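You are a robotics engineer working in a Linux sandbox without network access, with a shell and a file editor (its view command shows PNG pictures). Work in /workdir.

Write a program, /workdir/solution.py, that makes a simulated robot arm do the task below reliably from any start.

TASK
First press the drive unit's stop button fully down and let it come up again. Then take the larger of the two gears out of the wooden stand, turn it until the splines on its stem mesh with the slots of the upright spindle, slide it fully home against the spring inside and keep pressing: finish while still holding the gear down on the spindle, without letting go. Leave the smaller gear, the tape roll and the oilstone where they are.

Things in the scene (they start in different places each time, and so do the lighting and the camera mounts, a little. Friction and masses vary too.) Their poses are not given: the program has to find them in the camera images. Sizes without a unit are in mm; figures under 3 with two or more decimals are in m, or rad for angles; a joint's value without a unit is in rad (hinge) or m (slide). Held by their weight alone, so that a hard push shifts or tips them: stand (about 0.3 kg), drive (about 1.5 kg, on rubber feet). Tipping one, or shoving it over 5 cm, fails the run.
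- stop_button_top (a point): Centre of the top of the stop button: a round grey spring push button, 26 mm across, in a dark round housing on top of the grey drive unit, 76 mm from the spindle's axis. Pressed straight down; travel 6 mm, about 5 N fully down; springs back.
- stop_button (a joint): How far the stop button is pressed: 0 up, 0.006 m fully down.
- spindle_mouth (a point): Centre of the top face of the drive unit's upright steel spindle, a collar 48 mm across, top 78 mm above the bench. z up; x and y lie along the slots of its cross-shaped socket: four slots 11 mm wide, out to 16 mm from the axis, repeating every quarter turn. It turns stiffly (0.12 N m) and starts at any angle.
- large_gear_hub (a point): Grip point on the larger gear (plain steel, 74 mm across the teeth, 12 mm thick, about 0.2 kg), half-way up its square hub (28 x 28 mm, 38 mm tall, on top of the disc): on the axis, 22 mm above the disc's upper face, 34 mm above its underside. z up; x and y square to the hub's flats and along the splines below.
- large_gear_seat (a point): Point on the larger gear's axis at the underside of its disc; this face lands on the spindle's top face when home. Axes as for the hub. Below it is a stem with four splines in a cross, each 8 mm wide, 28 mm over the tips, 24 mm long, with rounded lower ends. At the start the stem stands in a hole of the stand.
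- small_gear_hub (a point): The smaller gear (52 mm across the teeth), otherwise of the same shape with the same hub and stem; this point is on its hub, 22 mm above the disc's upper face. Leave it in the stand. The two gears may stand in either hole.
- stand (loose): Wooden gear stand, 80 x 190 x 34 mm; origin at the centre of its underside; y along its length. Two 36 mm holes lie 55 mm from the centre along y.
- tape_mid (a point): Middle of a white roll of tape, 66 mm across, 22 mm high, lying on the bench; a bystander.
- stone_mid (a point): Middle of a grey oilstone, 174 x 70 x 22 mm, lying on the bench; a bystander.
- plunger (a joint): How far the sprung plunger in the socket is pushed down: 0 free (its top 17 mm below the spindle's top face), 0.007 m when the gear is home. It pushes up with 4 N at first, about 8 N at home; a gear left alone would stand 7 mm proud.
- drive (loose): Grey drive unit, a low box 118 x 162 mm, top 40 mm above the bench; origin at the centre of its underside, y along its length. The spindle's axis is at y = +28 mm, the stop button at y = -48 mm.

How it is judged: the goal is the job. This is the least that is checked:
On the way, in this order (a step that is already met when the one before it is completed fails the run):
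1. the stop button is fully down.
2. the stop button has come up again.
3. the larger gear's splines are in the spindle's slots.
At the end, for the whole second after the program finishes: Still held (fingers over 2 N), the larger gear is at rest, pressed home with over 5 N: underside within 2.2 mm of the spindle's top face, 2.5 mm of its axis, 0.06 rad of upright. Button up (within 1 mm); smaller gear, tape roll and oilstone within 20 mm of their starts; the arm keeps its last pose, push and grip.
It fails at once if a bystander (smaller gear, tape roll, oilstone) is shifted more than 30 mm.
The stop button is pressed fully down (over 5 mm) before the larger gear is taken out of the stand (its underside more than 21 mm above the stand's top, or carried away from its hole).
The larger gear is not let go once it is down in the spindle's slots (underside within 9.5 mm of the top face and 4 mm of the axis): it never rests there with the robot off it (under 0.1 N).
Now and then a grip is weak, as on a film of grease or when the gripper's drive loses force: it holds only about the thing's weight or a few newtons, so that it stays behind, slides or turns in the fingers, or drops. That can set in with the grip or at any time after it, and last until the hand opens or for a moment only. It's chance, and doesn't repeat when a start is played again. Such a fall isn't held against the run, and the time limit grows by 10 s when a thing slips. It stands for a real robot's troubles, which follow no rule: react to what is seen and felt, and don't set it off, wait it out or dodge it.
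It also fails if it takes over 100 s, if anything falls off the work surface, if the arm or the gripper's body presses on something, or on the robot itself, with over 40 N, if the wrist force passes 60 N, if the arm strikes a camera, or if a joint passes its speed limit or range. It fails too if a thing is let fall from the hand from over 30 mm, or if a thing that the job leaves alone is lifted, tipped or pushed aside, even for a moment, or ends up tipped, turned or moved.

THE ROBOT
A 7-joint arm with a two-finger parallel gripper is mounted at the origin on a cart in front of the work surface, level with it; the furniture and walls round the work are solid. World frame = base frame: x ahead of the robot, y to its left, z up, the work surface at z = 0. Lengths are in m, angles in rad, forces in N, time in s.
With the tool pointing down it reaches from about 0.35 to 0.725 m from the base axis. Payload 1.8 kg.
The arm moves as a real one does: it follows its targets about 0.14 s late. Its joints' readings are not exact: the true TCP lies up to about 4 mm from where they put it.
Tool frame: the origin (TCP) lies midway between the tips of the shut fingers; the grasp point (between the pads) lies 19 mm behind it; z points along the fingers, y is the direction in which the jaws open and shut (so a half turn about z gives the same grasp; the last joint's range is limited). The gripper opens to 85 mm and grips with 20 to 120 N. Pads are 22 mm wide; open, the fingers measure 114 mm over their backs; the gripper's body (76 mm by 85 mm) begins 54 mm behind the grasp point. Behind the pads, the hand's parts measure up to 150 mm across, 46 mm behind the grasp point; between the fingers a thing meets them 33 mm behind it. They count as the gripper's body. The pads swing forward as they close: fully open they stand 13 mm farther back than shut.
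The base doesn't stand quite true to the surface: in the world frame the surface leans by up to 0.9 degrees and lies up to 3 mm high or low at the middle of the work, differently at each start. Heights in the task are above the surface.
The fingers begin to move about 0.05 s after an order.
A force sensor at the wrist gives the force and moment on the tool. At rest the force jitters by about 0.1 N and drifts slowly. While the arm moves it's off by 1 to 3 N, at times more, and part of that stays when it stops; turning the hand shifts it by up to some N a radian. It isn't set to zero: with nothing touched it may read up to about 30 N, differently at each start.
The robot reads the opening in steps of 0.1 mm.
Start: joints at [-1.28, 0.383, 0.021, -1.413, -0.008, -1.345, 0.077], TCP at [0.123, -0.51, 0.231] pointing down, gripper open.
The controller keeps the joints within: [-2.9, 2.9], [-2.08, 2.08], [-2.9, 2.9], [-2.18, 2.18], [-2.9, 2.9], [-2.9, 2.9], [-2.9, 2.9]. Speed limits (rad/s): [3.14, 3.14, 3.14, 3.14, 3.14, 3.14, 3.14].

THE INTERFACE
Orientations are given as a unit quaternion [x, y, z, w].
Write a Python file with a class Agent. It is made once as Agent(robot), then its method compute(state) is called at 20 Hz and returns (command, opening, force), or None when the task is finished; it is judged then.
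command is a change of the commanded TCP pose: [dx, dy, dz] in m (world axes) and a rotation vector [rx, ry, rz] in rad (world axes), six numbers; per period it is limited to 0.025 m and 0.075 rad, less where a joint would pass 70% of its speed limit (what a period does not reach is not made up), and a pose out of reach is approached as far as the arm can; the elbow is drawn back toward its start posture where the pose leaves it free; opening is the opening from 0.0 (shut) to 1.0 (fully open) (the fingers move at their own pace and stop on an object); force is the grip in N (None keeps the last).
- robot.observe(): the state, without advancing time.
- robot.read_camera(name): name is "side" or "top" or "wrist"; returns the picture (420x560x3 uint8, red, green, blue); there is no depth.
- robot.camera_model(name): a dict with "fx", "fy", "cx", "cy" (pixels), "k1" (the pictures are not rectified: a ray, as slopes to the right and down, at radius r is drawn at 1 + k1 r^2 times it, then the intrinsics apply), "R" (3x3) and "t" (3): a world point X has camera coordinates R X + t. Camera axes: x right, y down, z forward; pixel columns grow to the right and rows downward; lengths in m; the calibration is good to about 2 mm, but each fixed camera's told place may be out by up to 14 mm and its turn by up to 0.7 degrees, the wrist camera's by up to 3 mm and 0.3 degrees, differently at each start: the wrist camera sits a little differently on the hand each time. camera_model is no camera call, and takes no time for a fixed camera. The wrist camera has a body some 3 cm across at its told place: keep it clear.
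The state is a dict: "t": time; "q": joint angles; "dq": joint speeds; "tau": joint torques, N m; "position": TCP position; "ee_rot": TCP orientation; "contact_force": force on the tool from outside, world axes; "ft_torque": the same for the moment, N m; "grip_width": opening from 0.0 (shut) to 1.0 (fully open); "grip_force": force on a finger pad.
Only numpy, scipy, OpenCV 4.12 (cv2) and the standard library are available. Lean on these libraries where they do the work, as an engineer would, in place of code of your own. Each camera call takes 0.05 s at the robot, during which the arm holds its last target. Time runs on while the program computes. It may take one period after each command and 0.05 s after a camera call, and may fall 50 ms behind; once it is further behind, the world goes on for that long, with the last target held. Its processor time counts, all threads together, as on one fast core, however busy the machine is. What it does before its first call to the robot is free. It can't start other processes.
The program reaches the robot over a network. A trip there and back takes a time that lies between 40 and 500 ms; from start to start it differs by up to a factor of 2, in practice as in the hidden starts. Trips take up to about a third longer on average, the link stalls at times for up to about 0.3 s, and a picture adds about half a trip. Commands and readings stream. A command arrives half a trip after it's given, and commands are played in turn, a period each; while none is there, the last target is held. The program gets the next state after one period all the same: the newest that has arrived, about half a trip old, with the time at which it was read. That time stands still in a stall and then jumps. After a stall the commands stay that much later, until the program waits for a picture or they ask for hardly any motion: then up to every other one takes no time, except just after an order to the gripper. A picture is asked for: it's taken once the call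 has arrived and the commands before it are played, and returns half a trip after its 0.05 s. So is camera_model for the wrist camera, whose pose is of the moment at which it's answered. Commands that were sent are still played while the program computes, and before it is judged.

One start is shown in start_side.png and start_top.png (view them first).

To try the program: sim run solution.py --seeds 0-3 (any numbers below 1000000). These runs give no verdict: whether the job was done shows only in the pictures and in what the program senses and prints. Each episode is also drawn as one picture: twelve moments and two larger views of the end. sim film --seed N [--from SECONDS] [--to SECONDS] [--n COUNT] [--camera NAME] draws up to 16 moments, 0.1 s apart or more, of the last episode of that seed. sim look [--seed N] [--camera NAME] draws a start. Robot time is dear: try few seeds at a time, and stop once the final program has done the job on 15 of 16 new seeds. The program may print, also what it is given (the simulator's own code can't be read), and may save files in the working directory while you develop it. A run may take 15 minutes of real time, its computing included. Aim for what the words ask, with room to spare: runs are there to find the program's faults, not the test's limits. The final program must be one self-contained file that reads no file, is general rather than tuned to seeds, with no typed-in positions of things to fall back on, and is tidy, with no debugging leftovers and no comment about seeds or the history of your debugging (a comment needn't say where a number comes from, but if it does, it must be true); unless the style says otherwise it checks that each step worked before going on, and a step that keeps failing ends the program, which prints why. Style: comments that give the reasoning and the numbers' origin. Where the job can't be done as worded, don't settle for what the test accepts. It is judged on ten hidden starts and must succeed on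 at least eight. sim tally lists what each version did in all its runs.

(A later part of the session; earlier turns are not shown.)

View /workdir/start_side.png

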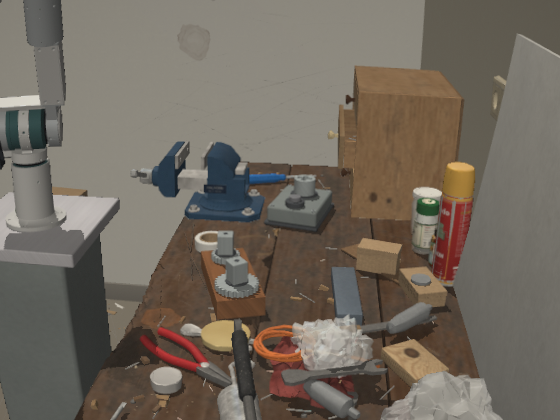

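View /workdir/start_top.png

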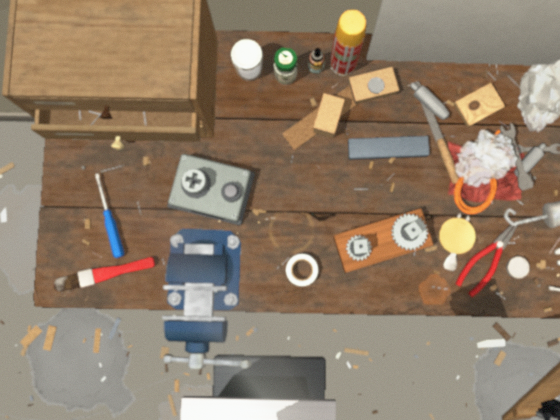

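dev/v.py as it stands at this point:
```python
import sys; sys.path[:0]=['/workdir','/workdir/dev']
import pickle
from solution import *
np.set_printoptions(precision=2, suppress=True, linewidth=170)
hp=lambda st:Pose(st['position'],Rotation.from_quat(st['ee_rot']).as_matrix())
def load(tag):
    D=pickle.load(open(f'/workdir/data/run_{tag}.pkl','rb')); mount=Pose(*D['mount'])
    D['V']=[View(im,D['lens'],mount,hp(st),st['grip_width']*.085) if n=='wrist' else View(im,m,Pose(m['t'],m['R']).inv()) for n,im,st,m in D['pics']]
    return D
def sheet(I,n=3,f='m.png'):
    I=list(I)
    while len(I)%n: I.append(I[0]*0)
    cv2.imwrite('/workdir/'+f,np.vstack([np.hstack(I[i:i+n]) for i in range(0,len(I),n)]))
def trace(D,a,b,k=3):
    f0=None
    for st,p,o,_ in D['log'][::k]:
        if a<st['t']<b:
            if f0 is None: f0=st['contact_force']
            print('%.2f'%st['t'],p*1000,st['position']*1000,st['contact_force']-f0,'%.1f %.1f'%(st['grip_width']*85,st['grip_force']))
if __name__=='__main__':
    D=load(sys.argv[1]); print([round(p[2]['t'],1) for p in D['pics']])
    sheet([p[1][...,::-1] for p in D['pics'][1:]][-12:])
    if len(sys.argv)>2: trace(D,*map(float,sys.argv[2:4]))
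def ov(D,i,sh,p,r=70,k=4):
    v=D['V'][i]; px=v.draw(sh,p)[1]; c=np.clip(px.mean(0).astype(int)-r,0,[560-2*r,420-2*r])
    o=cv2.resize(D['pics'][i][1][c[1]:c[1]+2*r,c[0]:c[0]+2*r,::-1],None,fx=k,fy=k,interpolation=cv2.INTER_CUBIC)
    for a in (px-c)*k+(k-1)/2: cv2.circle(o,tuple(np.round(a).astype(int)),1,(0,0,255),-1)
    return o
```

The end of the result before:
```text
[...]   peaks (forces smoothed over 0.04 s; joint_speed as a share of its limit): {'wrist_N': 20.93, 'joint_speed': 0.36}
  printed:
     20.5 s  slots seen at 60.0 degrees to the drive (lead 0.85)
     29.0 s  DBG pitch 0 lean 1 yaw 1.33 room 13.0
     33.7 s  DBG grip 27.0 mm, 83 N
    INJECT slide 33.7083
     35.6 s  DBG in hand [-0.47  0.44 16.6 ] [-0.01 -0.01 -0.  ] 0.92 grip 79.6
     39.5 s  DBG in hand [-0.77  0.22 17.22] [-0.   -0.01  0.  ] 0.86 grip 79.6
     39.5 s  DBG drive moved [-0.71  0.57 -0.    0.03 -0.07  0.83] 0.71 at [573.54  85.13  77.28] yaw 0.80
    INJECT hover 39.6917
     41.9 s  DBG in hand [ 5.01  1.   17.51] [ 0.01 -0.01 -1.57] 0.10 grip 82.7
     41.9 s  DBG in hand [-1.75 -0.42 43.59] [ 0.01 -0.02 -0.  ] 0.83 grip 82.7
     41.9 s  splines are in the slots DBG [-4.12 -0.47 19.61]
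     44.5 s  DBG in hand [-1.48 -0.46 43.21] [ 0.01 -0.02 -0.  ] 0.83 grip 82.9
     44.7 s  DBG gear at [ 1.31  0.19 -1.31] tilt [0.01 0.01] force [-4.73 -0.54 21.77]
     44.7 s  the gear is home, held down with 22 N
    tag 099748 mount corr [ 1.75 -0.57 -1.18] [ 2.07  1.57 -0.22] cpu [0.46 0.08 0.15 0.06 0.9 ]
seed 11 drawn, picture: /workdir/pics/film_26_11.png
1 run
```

```bash
cd /workdir; cat > dev/t10.py <<'E'
from v import *
D=load(sys.argv[1]); dr=Pose(*D['drive']); V=D['V']; print([round(p[2]['t'],2) for p in D['pics']])
m0=Pose(*D['mount0']); mount=V[1].mount; mount.p,mount.R=m0.p,m0.R
O=[]
for i in range(1,len(V)):
    d=find_drive(V[i],dr) 
    if d: print(i,round(V[i].carrier.yaw,2),(d@MOUTH).p*1000,d.yaw,round(V[i].support(DRIVE,d),2)); O.append(ov(D,i,DRIVE,d,140,2))
sheet(O[:6])
for i in (1,2,3,4):
    t=D['pics'][i][2]['t']; print('pic',i,t,D['pics'][i][2]['position']*1000); trace(D,t-2.2,t+.5,4)
E
python3 dev/t10.py 042044
```

View /workdir/m.png

```text
[1.06, 8.17, 12.38, 20.93, 24.59, 28.4, 34.67, 38.77, 42.76, 46.47, 50.68, 59.65]
1 1.3 [604.46  44.52  80.33] -0.1902183428467349 0.9
2 1.57 [604.98  47.82  80.07] -0.184779883764242 0.91
3 -0.6 [606.43  51.34  80.83] -0.18462555068113481 0.91
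4 -0.33 [612.66  48.7   77.47] -0.252315022618605 0.62
5 0.41 [605.47  48.44  81.91] -0.1891608841127071 0.83
6 0.41 [606.65  48.45  83.22] -0.2087664028995146 0.87
7 0.42 [603.75  50.72  80.53] -0.1850153895980114 0.61
8 0.42 [603.82  50.64  80.81] -0.18497274779961678 0.64
9 0.42 [604.29  50.11  80.86] -0.18518944171825094 0.86
10 -0.16 [604.58  51.86  80.52] -0.18548925876479358 0.67
11 -0.16 [606.59  51.44  80.06] -0.20815627133921522 0.48
pic 1 8.1667 [554.26 -21.28 161.79]
6.03 [557. -20. 160.] [552.74 -26.04 161.86] [0. 0. 0.] 0.0 0.0
6.10 [557. -20. 160.] [552.93 -23.49 161.7 ] [-0.72  0.3  -0.19] 0.0 0.0
6.42 [557. -20. 160.] [554.05 -21.64 161.86] [-0.2   0.04 -0.17] 0.0 0.0
6.62 [557. -20. 160.] [554.09 -21.86 161.77] [-0.19  0.37 -0.01] 0.0 0.0
6.82 [557. -20. 160.] [554.17 -21.31 161.77] [-0.21  0.27 -0.05] 0.0 0.0
7.03 [557. -20. 160.] [554.18 -21.65 161.78] [-0.29  0.37 -0.14] 0.0 0.0
8.31 [558.41 -22.76 156.12] [554.23 -21.37 161.8 ] [-0.22  0.14  0.4 ] 0.0 0.0
8.53 [572.06 -25.99 137.78] [554.21 -21.48 161.8 ] [-0.2   0.14  0.03] 0.0 0.0
pic 2 12.3833 [589.95 -30.23  71.79]
10.27 [589.93 -30.23  71.78] [590.14 -30.27  72.68] [0. 0. 0.] 0.0 0.0
10.52 [589.93 -30.23  71.78] [589.41 -30.2   71.55] [ 0.21  0.1  -0.04] 0.0 0.0
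10.72 [589.93 -30.23  71.78] [588.42 -30.18  70.84] [0.19 0.18 0.13] 0.0 0.0
10.88 [589.93 -30.23  71.78] [588.22 -30.2   70.86] [0.06 0.05 0.05] 0.0 0.0
11.11 [589.93 -30.23  71.78] [589.42 -30.21  71.51] [0.07 0.15 0.25] 0.0 0.0
11.32 [589.93 -30.23  71.78] [589.76 -30.22  71.69] [0.14 0.06 0.1 ] 0.0 0.0
12.43 [589.89 -30.22  70.86] [589.95 -30.23  71.79] [0.1  0.15 0.15] 0.0 0.0
12.57 [589.89 -30.22  69.06] [589.95 -30.24  71.79] [0.13 0.14 0.05] 0.0 0.0
12.74 [589.89 -30.22  67.26] [589.95 -30.24  71.79] [0.16 0.14 0.09] 0.0 0.0
pic 3 20.9333 [528.68 -63.03 142.33]
18.83 [528.64 -63.   142.29] [540.48 -57.75 139.01] [0. 0. 0.] 0.0 0.0
19.03 [528.64 -63.   142.29] [535.62 -60.25 141.63] [0.21 0.31 0.73] 0.0 0.0
19.21 [528.64 -63.   142.29] [532.64 -61.83 143.28] [-0.33 -0.3   0.83] 0.0 0.0
19.43 [528.64 -63.   142.29] [529.56 -63.28 144.13] [-0.16 -0.21  1.42] 0.0 0.0
19.63 [528.64 -63.   142.29] [528.84 -62.62 142.93] [-0.12 -0.05  0.97] 0.0 0.0
19.82 [528.64 -63.   142.29] [528.68 -62.87 142.53] [-0.01 -0.04  1.08] 0.0 0.0
20.03 [528.64 -63.   142.29] [528.65 -63.   142.39] [-0.16 -0.13  1.04] 0.0 0.0
21.28 [521.51 -74.02 142.02] [528.69 -63.   142.31] [-0.22 -0.11  1.01] 0.0 0.0
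pic 4 24.5917 [ 432.19 -211.74  138.3 ]
22.45 [ 432.17 -211.72  138.29] [ 477.7  -144.43  140.57] [0. 0. 0.] 49.9 0.0
22.68 [ 432.17 -211.72  138.29] [ 450.79 -184.58  139.65] [0.18 0.03 0.02] 49.9 0.0
22.82 [ 432.17 -211.72  138.29] [ 440.23 -199.85  139.09] [0.09 1.32 0.05] 49.9 0.0
23.03 [ 432.17 -211.72  138.29] [ 431.35 -213.5   138.81] [-0.28  0.15  0.49] 49.9 0.0
23.23 [ 432.17 -211.72  138.29] [ 432.19 -211.63  138.36] [0.07 0.59 0.16] 49.9 0.0
23.48 [ 432.17 -211.72  138.29] [ 432.58 -210.91  138.3 ] [0.14 0.42 0.14] 49.9 0.0
23.68 [ 432.17 -211.72  138.29] [ 432.63 -210.83  138.3 ] [0.14 0.46 0.18] 49.9 0.0
24.80 [ 440.44 -206.7   134.11] [ 432.2  -211.73  138.29] [0.04 0.53 0.18] 49.9 0.0
25.02 [ 459.49 -195.16  124.48] [ 432.2  -211.73  138.3 ] [0.13 0.46 0.13] 49.9 0.0
/workdir/solution.py:45: RuntimeWarning: invalid value encountered in divide
  return v / np.linalg.norm(v, axis=-1, keepdims=True)
```

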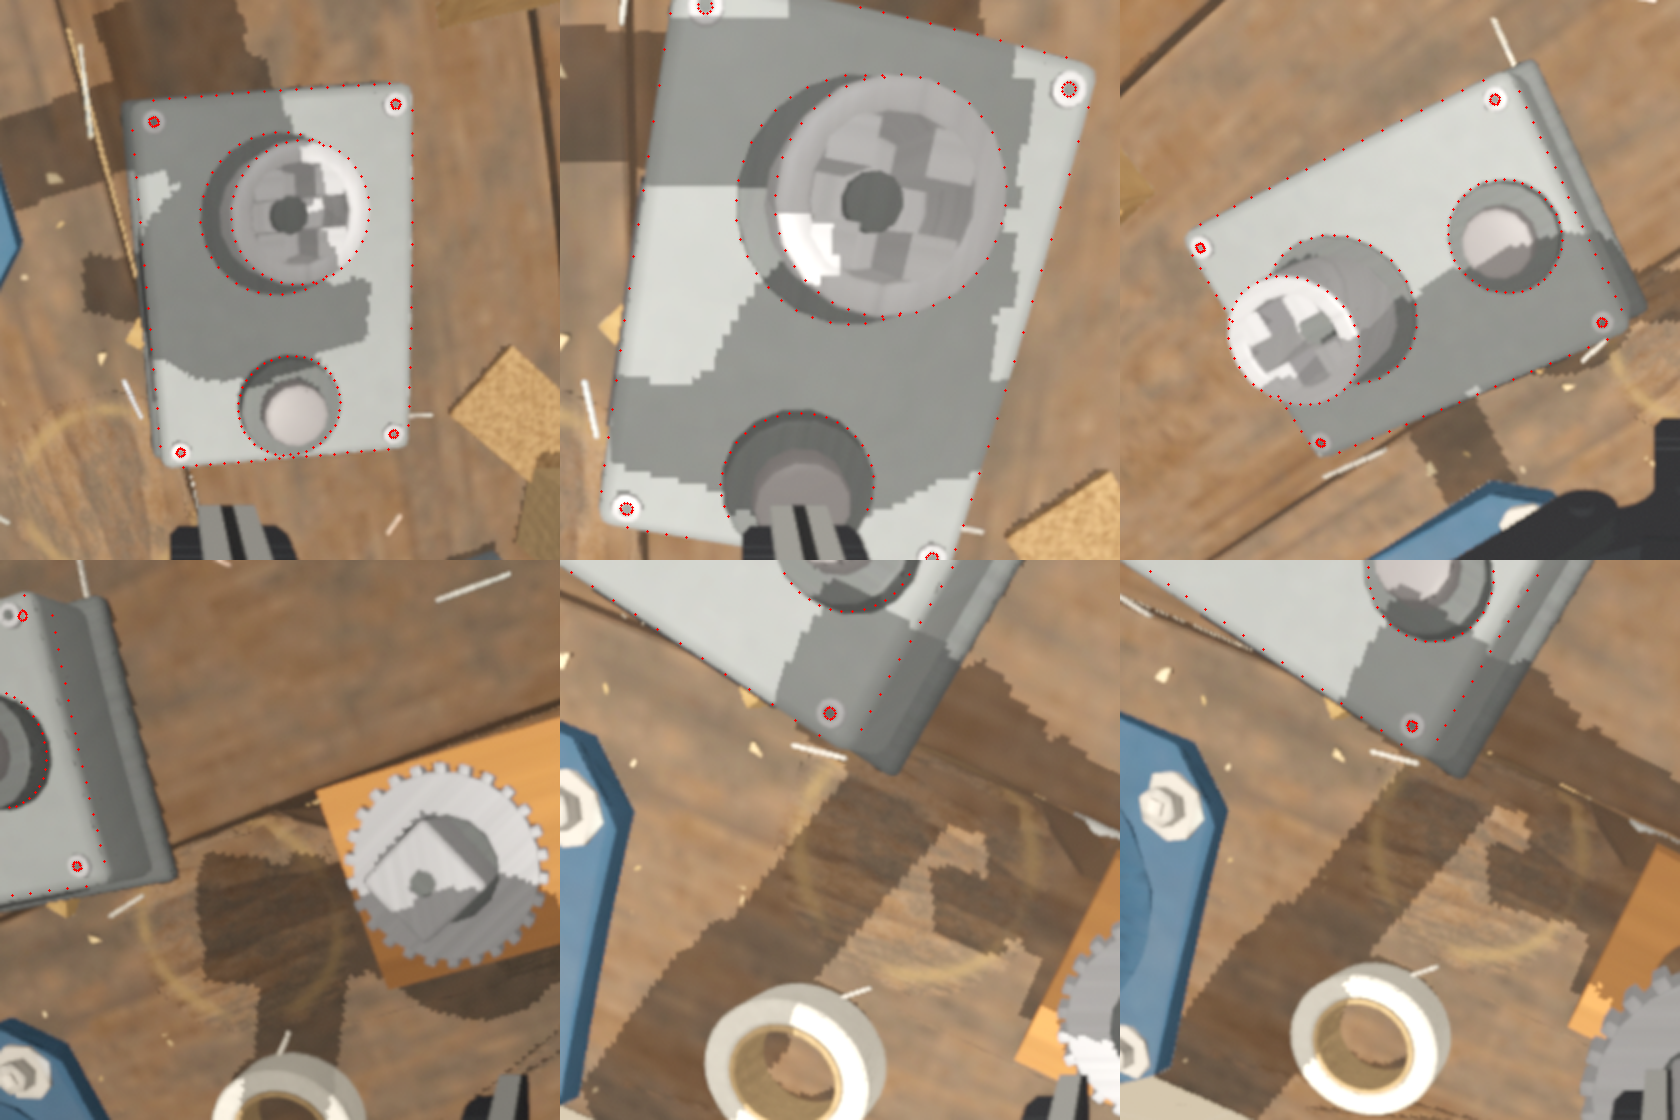

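```bash
cd /workdir; cat > dev/t11.py <<'E'
from v import *
import glob,warnings
warnings.simplefilter('ignore')
for f in sorted(glob.glob('data/run_*.pkl')):
    tag=f[-10:-4]; D=load(tag); dr=Pose(*D['drive']); V=D['V']; out=[]; ref=None
    for i in range(1,len(V)):
        v=V[i]
        if np.linalg.norm(v.carrier.p[:2]-dr.p[:2])>0.13 or v.carrier.lean>.1: continue
        if abs(D['pics'][i][2]['grip_width']*85-27)<2: v.blockers.append((GEAR,v.carrier@HUB_GRASPS[0].inv()))
        d=fit([v],DRIVE,v.scan(DRIVE,[dr],.008,.0007)[0][1],spread(.003,.002,.002,.02))
        e=(dr@MOUTH).step_to(d@MOUTH)*1000
        out.append('%d:(%.1f %.1f|%.1f|t%.1f)'%(i,e[0],e[1],e[5],D['pics'][i][2]['tau'][0]))
    print(tag,' '.join(out))
E
python3 dev/t11.py
```

```text
002121 1:(1.0 0.5|2.3|t1.3) 2:(1.2 -0.5|1.0|t1.3) 3:(0.8 0.0|1.2|t1.3) 4:(1.2 -0.3|0.9|t-1.3) 8:(0.0 -0.0|-1.0|t1.3) 9:(-0.0 -0.0|-0.0|t1.3) 10:(-0.1 0.2|-0.2|t0.8)
004886 1:(0.2 0.6|-1.1|t1.1) 2:(0.0 0.7|-0.3|t1.1) 3:(-0.0 0.5|-0.4|t-1.5) 7:(0.2 0.2|-0.9|t1.1)
019704 1:(1.0 -1.0|-2.4|t1.3) 2:(0.8 -0.7|-0.9|t1.3) 3:(0.8 -1.1|-1.0|t-1.3)
030260 1:(0.1 0.2|0.1|t1.1) 2:(-0.1 0.2|1.3|t1.0) 3:(-0.0 -0.1|0.4|t-1.6)
035598 1:(0.2 -0.0|0.1|t1.1) 2:(-0.1 0.1|0.5|t1.0) 3:(-0.0 -0.1|0.8|t-1.5) 7:(0.1 0.0|-1.4|t-1.5) 8:(-0.5 0.3|-0.8|t-1.6) 9:(-0.1 -0.3|1.8|t1.2)
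042044 1:(0.2 -1.2|-4.1|t1.2) 2:(-0.4 2.7|1.0|t1.2) 3:(0.1 -1.4|1.0|t-1.4) 7:(0.4 1.1|0.3|t1.1) 8:(0.5 1.1|0.8|t0.6) 9:(1.0 0.6|0.6|t1.2) 10:(-0.0 -0.0|-0.0|t-1.5) 11:(-0.1 -0.1|0.6|t-2.0)
060082 1:(0.8 -0.8|-1.4|t1.2) 2:(0.7 -0.6|-2.8|t1.2) 3:(0.7 -1.0|-0.5|t-1.3) 7:(0.0 0.0|-0.3|t-1.4) 8:(-0.0 -0.4|-2.0|t0.3)
066897 1:(1.0 -0.4|-1.1|t1.4) 2:(0.8 -0.4|-0.7|t1.4) 3:(0.8 -0.6|0.1|t-1.2) 7:(1.6 -0.7|-1.7|t-1.2) 12:(0.0 -0.0|-0.2|t1.3) 13:(-0.1 -0.4|-0.4|t1.1)
067863 1:(0.9 -0.4|-0.6|t1.2) 2:(0.7 -0.1|0.5|t1.2) 3:(0.8 -0.4|-0.5|t-1.4) 7:(0.0 0.1|0.4|t1.2) 8:(0.0 0.1|0.1|t0.5)
099748 1:(0.8 2.1|3.6|t1.5) 2:(0.9 -0.7|0.2|t1.4) 3:(0.7 -0.4|-0.2|t1.4) 4:(0.7 -0.5|-1.0|t-1.2) 8:(-0.0 -0.0|0.5|t-1.2) 9:(0.3 0.1|0.3|t-1.5) 10:(0.0 0.2|-0.4|t-1.4)
142198 1:(0.8 -0.9|0.2|t1.5) 2:(0.8 -0.4|0.6|t1.5) 3:(0.8 -0.8|1.3|t-1.1) 7:(0.0 0.0|-0.4|t1.6) 8:(-0.0 -0.1|-0.0|t1.2)
148506 1:(0.8 -0.2|-0.1|t1.3) 2:(0.6 -0.1|-1.1|t1.4) 3:(0.6 -0.3|0.3|t-1.3) 7:(-0.0 -0.0|0.3|t1.3) 8:(-0.0 -0.1|-0.2|t0.7)
174307 1:(1.4 -0.7|0.4|t1.4) 2:(1.1 -0.3|0.7|t1.5) 3:(1.2 -0.6|1.0|t-1.1) 7:(0.2 0.4|-0.7|t1.5) 8:(0.2 0.5|-0.2|t1.2)
231304 1:(0.8 -0.3|-0.2|t1.1) 2:(0.7 -0.3|-0.2|t1.1) 3:(0.7 -0.5|0.7|t-1.5) 4:(0.7 -0.3|0.0|t1.1) 5:(0.6 -0.5|0.8|t-1.5) 6:(0.7 -0.3|0.1|t1.1) 7:(0.7 -0.5|0.8|t-1.5) 11:(0.1 0.0|-0.3|t1.1)
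```

```bash
cd /workdir; python3 - <<'E'
import sys; sys.path.insert(0,'/workdir/dev')
import pickle,numpy as np
np.set_printoptions(precision=3, suppress=True, linewidth=170)
for tag in ('042044','099748'):
    D=pickle.load(open(f'data/run_{tag}.pkl','rb')); t=D['pics'][1][2]['t']; print(tag,t)
    for st,p,o,_ in D['log']:
        if t-2.3<st['t']<t+.9: print('%.3f'%st['t'],p*1000,st['position']*1000,st['dq'][[0,2]],st['tau'][[0,2]],st['contact_force'][:2])
E
```

```text
042044 8.1667
5.925 [557. -20. 160.] [553.166 -24.374 161.806] [ 0.046 -0.145] [ 1.398 -0.424] [ 4.264 22.411]
5.975 [557. -20. 160.] [552.57  -25.945 161.725] [ 0.107 -0.147] [ 2.037 -0.051] [ 4.098 21.925]
6.025 [557. -20. 160.] [552.74  -26.044 161.86 ] [ 0.107 -0.139] [ 1.94  -0.101] [ 4.465 21.731]
6.058 [557. -20. 160.] [552.753 -24.799 161.79 ] [ 0.12  -0.125] [ 1.359 -0.391] [ 3.906 22.066]
6.058 [557. -20. 160.] [552.753 -24.799 161.79 ] [ 0.12  -0.125] [ 1.359 -0.391] [ 3.906 22.066]
6.058 [557. -20. 160.] [552.753 -24.799 161.79 ] [ 0.12  -0.125] [ 1.359 -0.391] [ 3.906 22.066]
6.100 [557. -20. 160.] [552.931 -23.493 161.699] [ 0.14  -0.134] [ 1.258 -0.571] [ 3.747 22.028]
6.150 [557. -20. 160.] [553.355 -22.575 161.79 ] [ 0.142 -0.134] [ 1.259 -0.48 ] [ 4.27  21.349]
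6.200 [557. -20. 160.] [553.565 -20.991 161.818] [ 0.139 -0.131] [ 1.234 -0.564] [ 3.896 21.709]
6.367 [557. -20. 160.] [553.969 -20.635 161.835] [ 0.068 -0.144] [ 1.362 -0.552] [ 4.096 21.932]
6.417 [557. -20. 160.] [554.053 -21.64  161.862] [ 0.06  -0.128] [ 1.381 -0.532] [ 4.266 21.772]
6.467 [557. -20. 160.] [553.954 -21.825 161.782] [ 0.074 -0.123] [ 1.387 -0.601] [ 4.015 22.152]
6.517 [557. -20. 160.] [554.029 -22.125 161.779] [ 0.079 -0.118] [ 1.273 -0.648] [ 4.21  21.837]
6.575 [557. -20. 160.] [554.049 -21.962 161.78 ] [ 0.083 -0.114] [ 1.229 -0.713] [ 4.137 22.071]
6.625 [557. -20. 160.] [554.085 -21.857 161.774] [ 0.086 -0.116] [ 1.238 -0.71 ] [ 4.28  22.096]
6.675 [557. -20. 160.] [554.125 -21.617 161.784] [ 0.087 -0.112] [ 1.223 -0.716] [ 4.28  21.901]
6.717 [557. -20. 160.] [554.143 -21.339 161.781] [ 0.083 -0.102] [ 1.092 -0.773] [ 4.203 21.911]
6.767 [557. -20. 160.] [554.131 -20.96  161.761] [ 0.073 -0.107] [ 1.068 -0.892] [ 4.184 22.207]
6.817 [557. -20. 160.] [554.171 -21.306 161.77 ] [ 0.07 -0.11] [ 1.132 -0.849] [ 4.26  22.002]
6.875 [557. -20. 160.] [554.2   -21.679 161.809] [ 0.07  -0.107] [ 1.295 -0.764] [ 4.287 21.863]
6.925 [557. -20. 160.] [554.182 -21.654 161.791] [ 0.069 -0.101] [ 1.242 -0.844] [ 4.275 22.066]
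6.942 [557. -20. 160.] [554.175 -21.618 161.785] [ 0.068 -0.1  ] [ 1.181 -0.854] [ 4.264 21.996]
7.025 [557. -20. 160.] [554.184 -21.649 161.78 ] [ 0.067 -0.099] [ 1.154 -0.892] [ 4.176 22.102]
7.075 [557. -20. 160.] [554.194 -21.744 161.789] [ 0.066 -0.098] [ 1.214 -0.88 ] [ 4.31  22.031]
7.125 [554.714 -21.886 161.088] [554.193 -21.763 161.788] [ 0.066 -0.094] [ 1.214 -0.91 ] [ 4.267 21.945]
8.258 [556.173 -22.232 159.129] [554.227 -21.047 161.759] [-0.    -0.003] [ 1.097 -1.263] [ 4.163 22.159]
8.308 [558.413 -22.762 156.119] [554.23  -21.369 161.804] [-0.002 -0.007] [ 1.074 -1.126] [ 4.244 21.866]
8.358 [561.277 -23.441 152.27 ] [554.207 -21.485 161.784] [-0.001 -0.002] [ 0.999 -1.102] [ 4.2   21.972]
8.425 [564.611 -24.23  147.791] [554.203 -21.379 161.788] [-0.    -0.001] [ 0.908 -1.208] [ 4.256 22.024]
8.475 [568.257 -25.094 142.892] [554.193 -21.416 161.782] [-0.001  0.   ] [ 0.852 -1.224] [ 4.254 21.999]
8.525 [572.06  -25.995 137.784] [554.21  -21.482 161.799] [-0.001 -0.   ] [ 0.777 -1.245] [ 4.264 21.872]
8.575 [575.862 -26.895 132.675] [554.2   -21.411 161.782] [0.001 0.001] [ 0.707 -1.266] [ 4.256 22.042]
8.625 [579.508 -27.759 127.776] [554.199 -21.381 161.789] [ 0.    -0.001] [ 0.631 -1.305] [ 4.242 21.985]
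8.675 [582.842 -28.549 123.297] [554.204 -21.458 161.787] [-0. -0.] [ 0.586 -1.31 ] [ 4.335 21.961]
8.717 [585.707 -29.227 119.448] [554.21  -21.464 161.798] [ 0.001 -0.001] [ 0.506 -1.311] [ 4.223 22.05 ]
8.767 [587.947 -29.758 116.439] [554.195 -21.386 161.78 ] [-0.001 -0.001] [ 0.441 -1.334] [ 4.107 21.978]
8.817 [589.405 -30.103 114.479] [554.202 -21.408 161.789] [-0.002  0.   ] [ 0.481 -1.42 ] [ 4.238 21.991]
8.858 [589.926 -30.227 113.779] [554.169 -21.474 161.747] [ 0.001 -0.017] [ 1.296 -1.303] [ 4.031 22.069]
8.908 [589.926 -30.227 112.953] [554.618 -21.917 161.41 ] [ 0.006 -0.022] [ 1.079 -1.199] [ 3.516 22.137]
8.958 [589.926 -30.227 110.668] [555.624 -22.455 160.422] [-0.001 -0.015] [ 1.182 -1.069] [ 3.671 21.916]
9.008 [589.926 -30.227 107.217] [557.117 -22.59  158.393] [-0.     0.002] [-0.048 -0.944] [ 3.754 22.215]
099748 7.1667
4.917 [508.    8.5 160. ] [495.402  -4.009 163.042] [ 0.257 -0.034] [ 1.256 -0.644] [-9.891  6.733]
4.967 [508.    8.5 160. ] [497.906   0.733 162.692] [ 0.258 -0.07 ] [ 1.261 -0.629] [-9.462  5.779]
5.017 [508.    8.5 160. ] [499.699   5.308 162.362] [ 0.17  -0.027] [ 0.444 -1.013] [-9.752  5.812]
5.058 [508.    8.5 160. ] [500.782   8.332 162.111] [ 0.161 -0.066] [ 0.76  -1.027] [-10.494   6.965]
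5.108 [508.    8.5 160. ] [502.034   9.314 162.057] [ 0.141 -0.147] [ 0.733 -1.007] [-10.008   7.096]
5.158 [508.    8.5 160. ] [502.544   8.828 162.009] [ 0.126 -0.202] [ 0.856 -0.901] [-9.817  7.041]
5.208 [508.    8.5 160. ] [502.547   7.02  161.867] [ 0.09  -0.219] [ 0.963 -0.71 ] [-10.077   7.321]
5.258 [508.    8.5 160. ] [502.386   4.321 161.904] [ 0.039 -0.162] [ 1.392 -0.478] [-9.983  5.766]
5.308 [508.    8.5 160. ] [502.249   2.844 161.803] [ 0.103 -0.167] [3.004 0.241] [-10.227   6.549]
5.350 [508.    8.5 160. ] [502.061   1.49  161.924] [ 0.113 -0.155] [ 2.01  -0.109] [-9.866  5.231]
5.400 [508.    8.5 160. ] [501.603   3.628 161.789] [ 0.139 -0.12 ] [ 1.484 -0.524] [-9.993  6.601]
5.467 [508.    8.5 160. ] [501.731   5.341 161.711] [ 0.15  -0.137] [ 1.244 -0.722] [-10.134   6.618]
5.517 [508.    8.5 160. ] [502.16    6.064 161.836] [ 0.125 -0.138] [ 1.228 -0.71 ] [-9.735  6.631]
5.558 [508.    8.5 160. ] [502.324   6.725 161.807] [ 0.118 -0.137] [ 1.248 -0.75 ] [-9.893  6.748]
5.608 [508.    8.5 160. ] [502.445   6.794 161.808] [ 0.108 -0.139] [ 1.248 -0.731] [-10.085   6.384]
5.675 [508.    8.5 160. ] [502.556   6.725 161.815] [ 0.101 -0.134] [ 1.378 -0.689] [-9.969  6.459]
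5.717 [508.    8.5 160. ] [502.59    6.698 161.803] [ 0.097 -0.133] [ 1.373 -0.73 ] [-9.994  6.321]
5.758 [508.    8.5 160. ] [502.624   6.604 161.794] [ 0.095 -0.131] [ 1.381 -0.744] [-9.899  6.23 ]
5.808 [508.    8.5 160. ] [502.671   6.446 161.792] [ 0.091 -0.128] [ 1.38  -0.725] [-9.989  6.282]
5.825 [508.    8.5 160. ] [502.681   6.393 161.792] [ 0.089 -0.127] [ 1.387 -0.75 ] [-9.955  6.306]
5.875 [508.    8.5 160. ] [502.709   6.182 161.787] [ 0.086 -0.125] [ 1.379 -0.757] [-9.803  6.384]
5.942 [508.    8.5 160. ] [502.746   5.829 161.786] [ 0.08  -0.121] [ 1.397 -0.766] [-9.826  6.32 ]
5.992 [508.    8.5 160. ] [502.785   5.45  161.794] [ 0.096 -0.122] [ 1.581 -0.642] [-9.904  6.124]
6.067 [508.    8.5 160. ] [502.763   5.985 161.782] [ 0.098 -0.112] [ 1.399 -0.793] [-9.975  6.455]
6.108 [508.    8.5 160. ] [502.749   6.302 161.757] [ 0.094 -0.113] [ 1.297 -0.891] [-10.065   6.645]
6.108 [508.    8.5 160. ] [502.749   6.302 161.757] [ 0.094 -0.113] [ 1.297 -0.891] [-10.065   6.645]
6.142 [508.    8.5 160. ] [502.772   6.345 161.768] [ 0.092 -0.114] [ 1.326 -0.848] [-10.005   6.514]
6.192 [508.    8.5 160. ] [502.815   6.306 161.794] [ 0.087 -0.113] [ 1.42  -0.818] [-9.995  6.478]
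6.242 [508.    8.5 160. ] [502.813   6.394 161.795] [ 0.086 -0.109] [ 1.418 -0.84 ] [-9.963  6.427]
6.292 [508.    8.5 160. ] [502.8     6.539 161.783] [ 0.084 -0.106] [ 1.371 -0.865] [-10.118   6.456]
6.425 [508.    8.5 160. ] [502.818   6.618 161.79 ] [ 0.08  -0.102] [ 1.393 -0.908] [-10.018   6.527]
6.475 [508.    8.5 160. ] [502.815   6.652 161.787] [ 0.077 -0.1  ] [ 1.399 -0.927] [-10.145   6.471]
6.517 [502.814   6.67  161.786] [502.814   6.67  161.786] [ 0.075 -0.1  ] [ 1.395 -0.918] [-9.998  6.517]
7.250 [502.814   6.67  161.786] [503.288  10.796 161.693] [ 0.041 -0.024] [ 1.238 -1.252] [-9.902  7.038]
7.292 [502.814   6.67  161.786] [503.309  10.623 161.761] [ 0.028 -0.026] [ 1.207 -1.128] [-9.946  6.265]
7.333 [502.814   6.67  161.786] [503.209  10.741 161.745] [ 0.009 -0.022] [ 0.719 -1.174] [-10.132   6.583]
7.383 [502.814   6.67  161.786] [503.154  10.434 161.717] [ 0.    -0.018] [ 0.046 -1.225] [-9.959  6.682]
7.450 [502.814   6.67  161.786] [503.161   9.435 161.777] [-0.013 -0.014] [-0.789 -1.07 ] [-10.033   6.434]
7.492 [502.814   6.67  161.786] [503.077   9.064 161.745] [-0.018 -0.01 ] [-1.266 -1.106] [-10.163   6.624]
7.525 [502.814   6.67  161.786] [503.103   8.55  161.766] [-0.015 -0.01 ] [-1.563 -1.116] [-9.995  6.506]
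7.575 [502.814   6.67  161.786] [503.095   7.807 161.783] [-0.017 -0.02 ] [-0.734 -1.122] [-10.089   6.606]
7.642 [502.814   6.67  161.786] [502.949   6.665 161.769] [ 0.004 -0.046] [ 1.4   -1.122] [-10.058   6.537]
7.683 [502.814   6.67  161.786] [503.046   5.857 161.82 ] [ 0.002 -0.053] [ 1.395 -1.142] [-10.008   6.564]
7.725 [502.814   6.67  161.786] [503.067   5.047 161.832] [ 0.038 -0.084] [ 1.879 -0.903] [-9.924  6.374]
7.775 [502.814   6.67  161.786] [503.092   4.255 161.875] [ 0.048 -0.08 ] [ 1.731 -0.909] [-9.796  6.035]
7.842 [502.814   6.67  161.786] [502.988   4.657 161.819] [ 0.06  -0.054] [ 1.558 -0.992] [-9.916  6.462]
7.900 [502.814   6.67  161.786] [503.052   5.547 161.802] [ 0.071 -0.064] [ 1.418 -1.218] [-10.201   6.246]
7.950 [502.814   6.67  161.786] [503.008   6.48  161.747] [ 0.067 -0.067] [ 1.233 -1.332] [-10.244   6.99 ]
7.983 [502.814   6.67  161.786] [503.037   6.494 161.754] [ 0.066 -0.07 ] [ 1.238 -1.297] [-10.021   6.698]
8.033 [502.814   6.67  161.786] [503.074   6.447 161.806] [ 0.054 -0.071] [ 1.366 -1.198] [-10.147   6.476]
```

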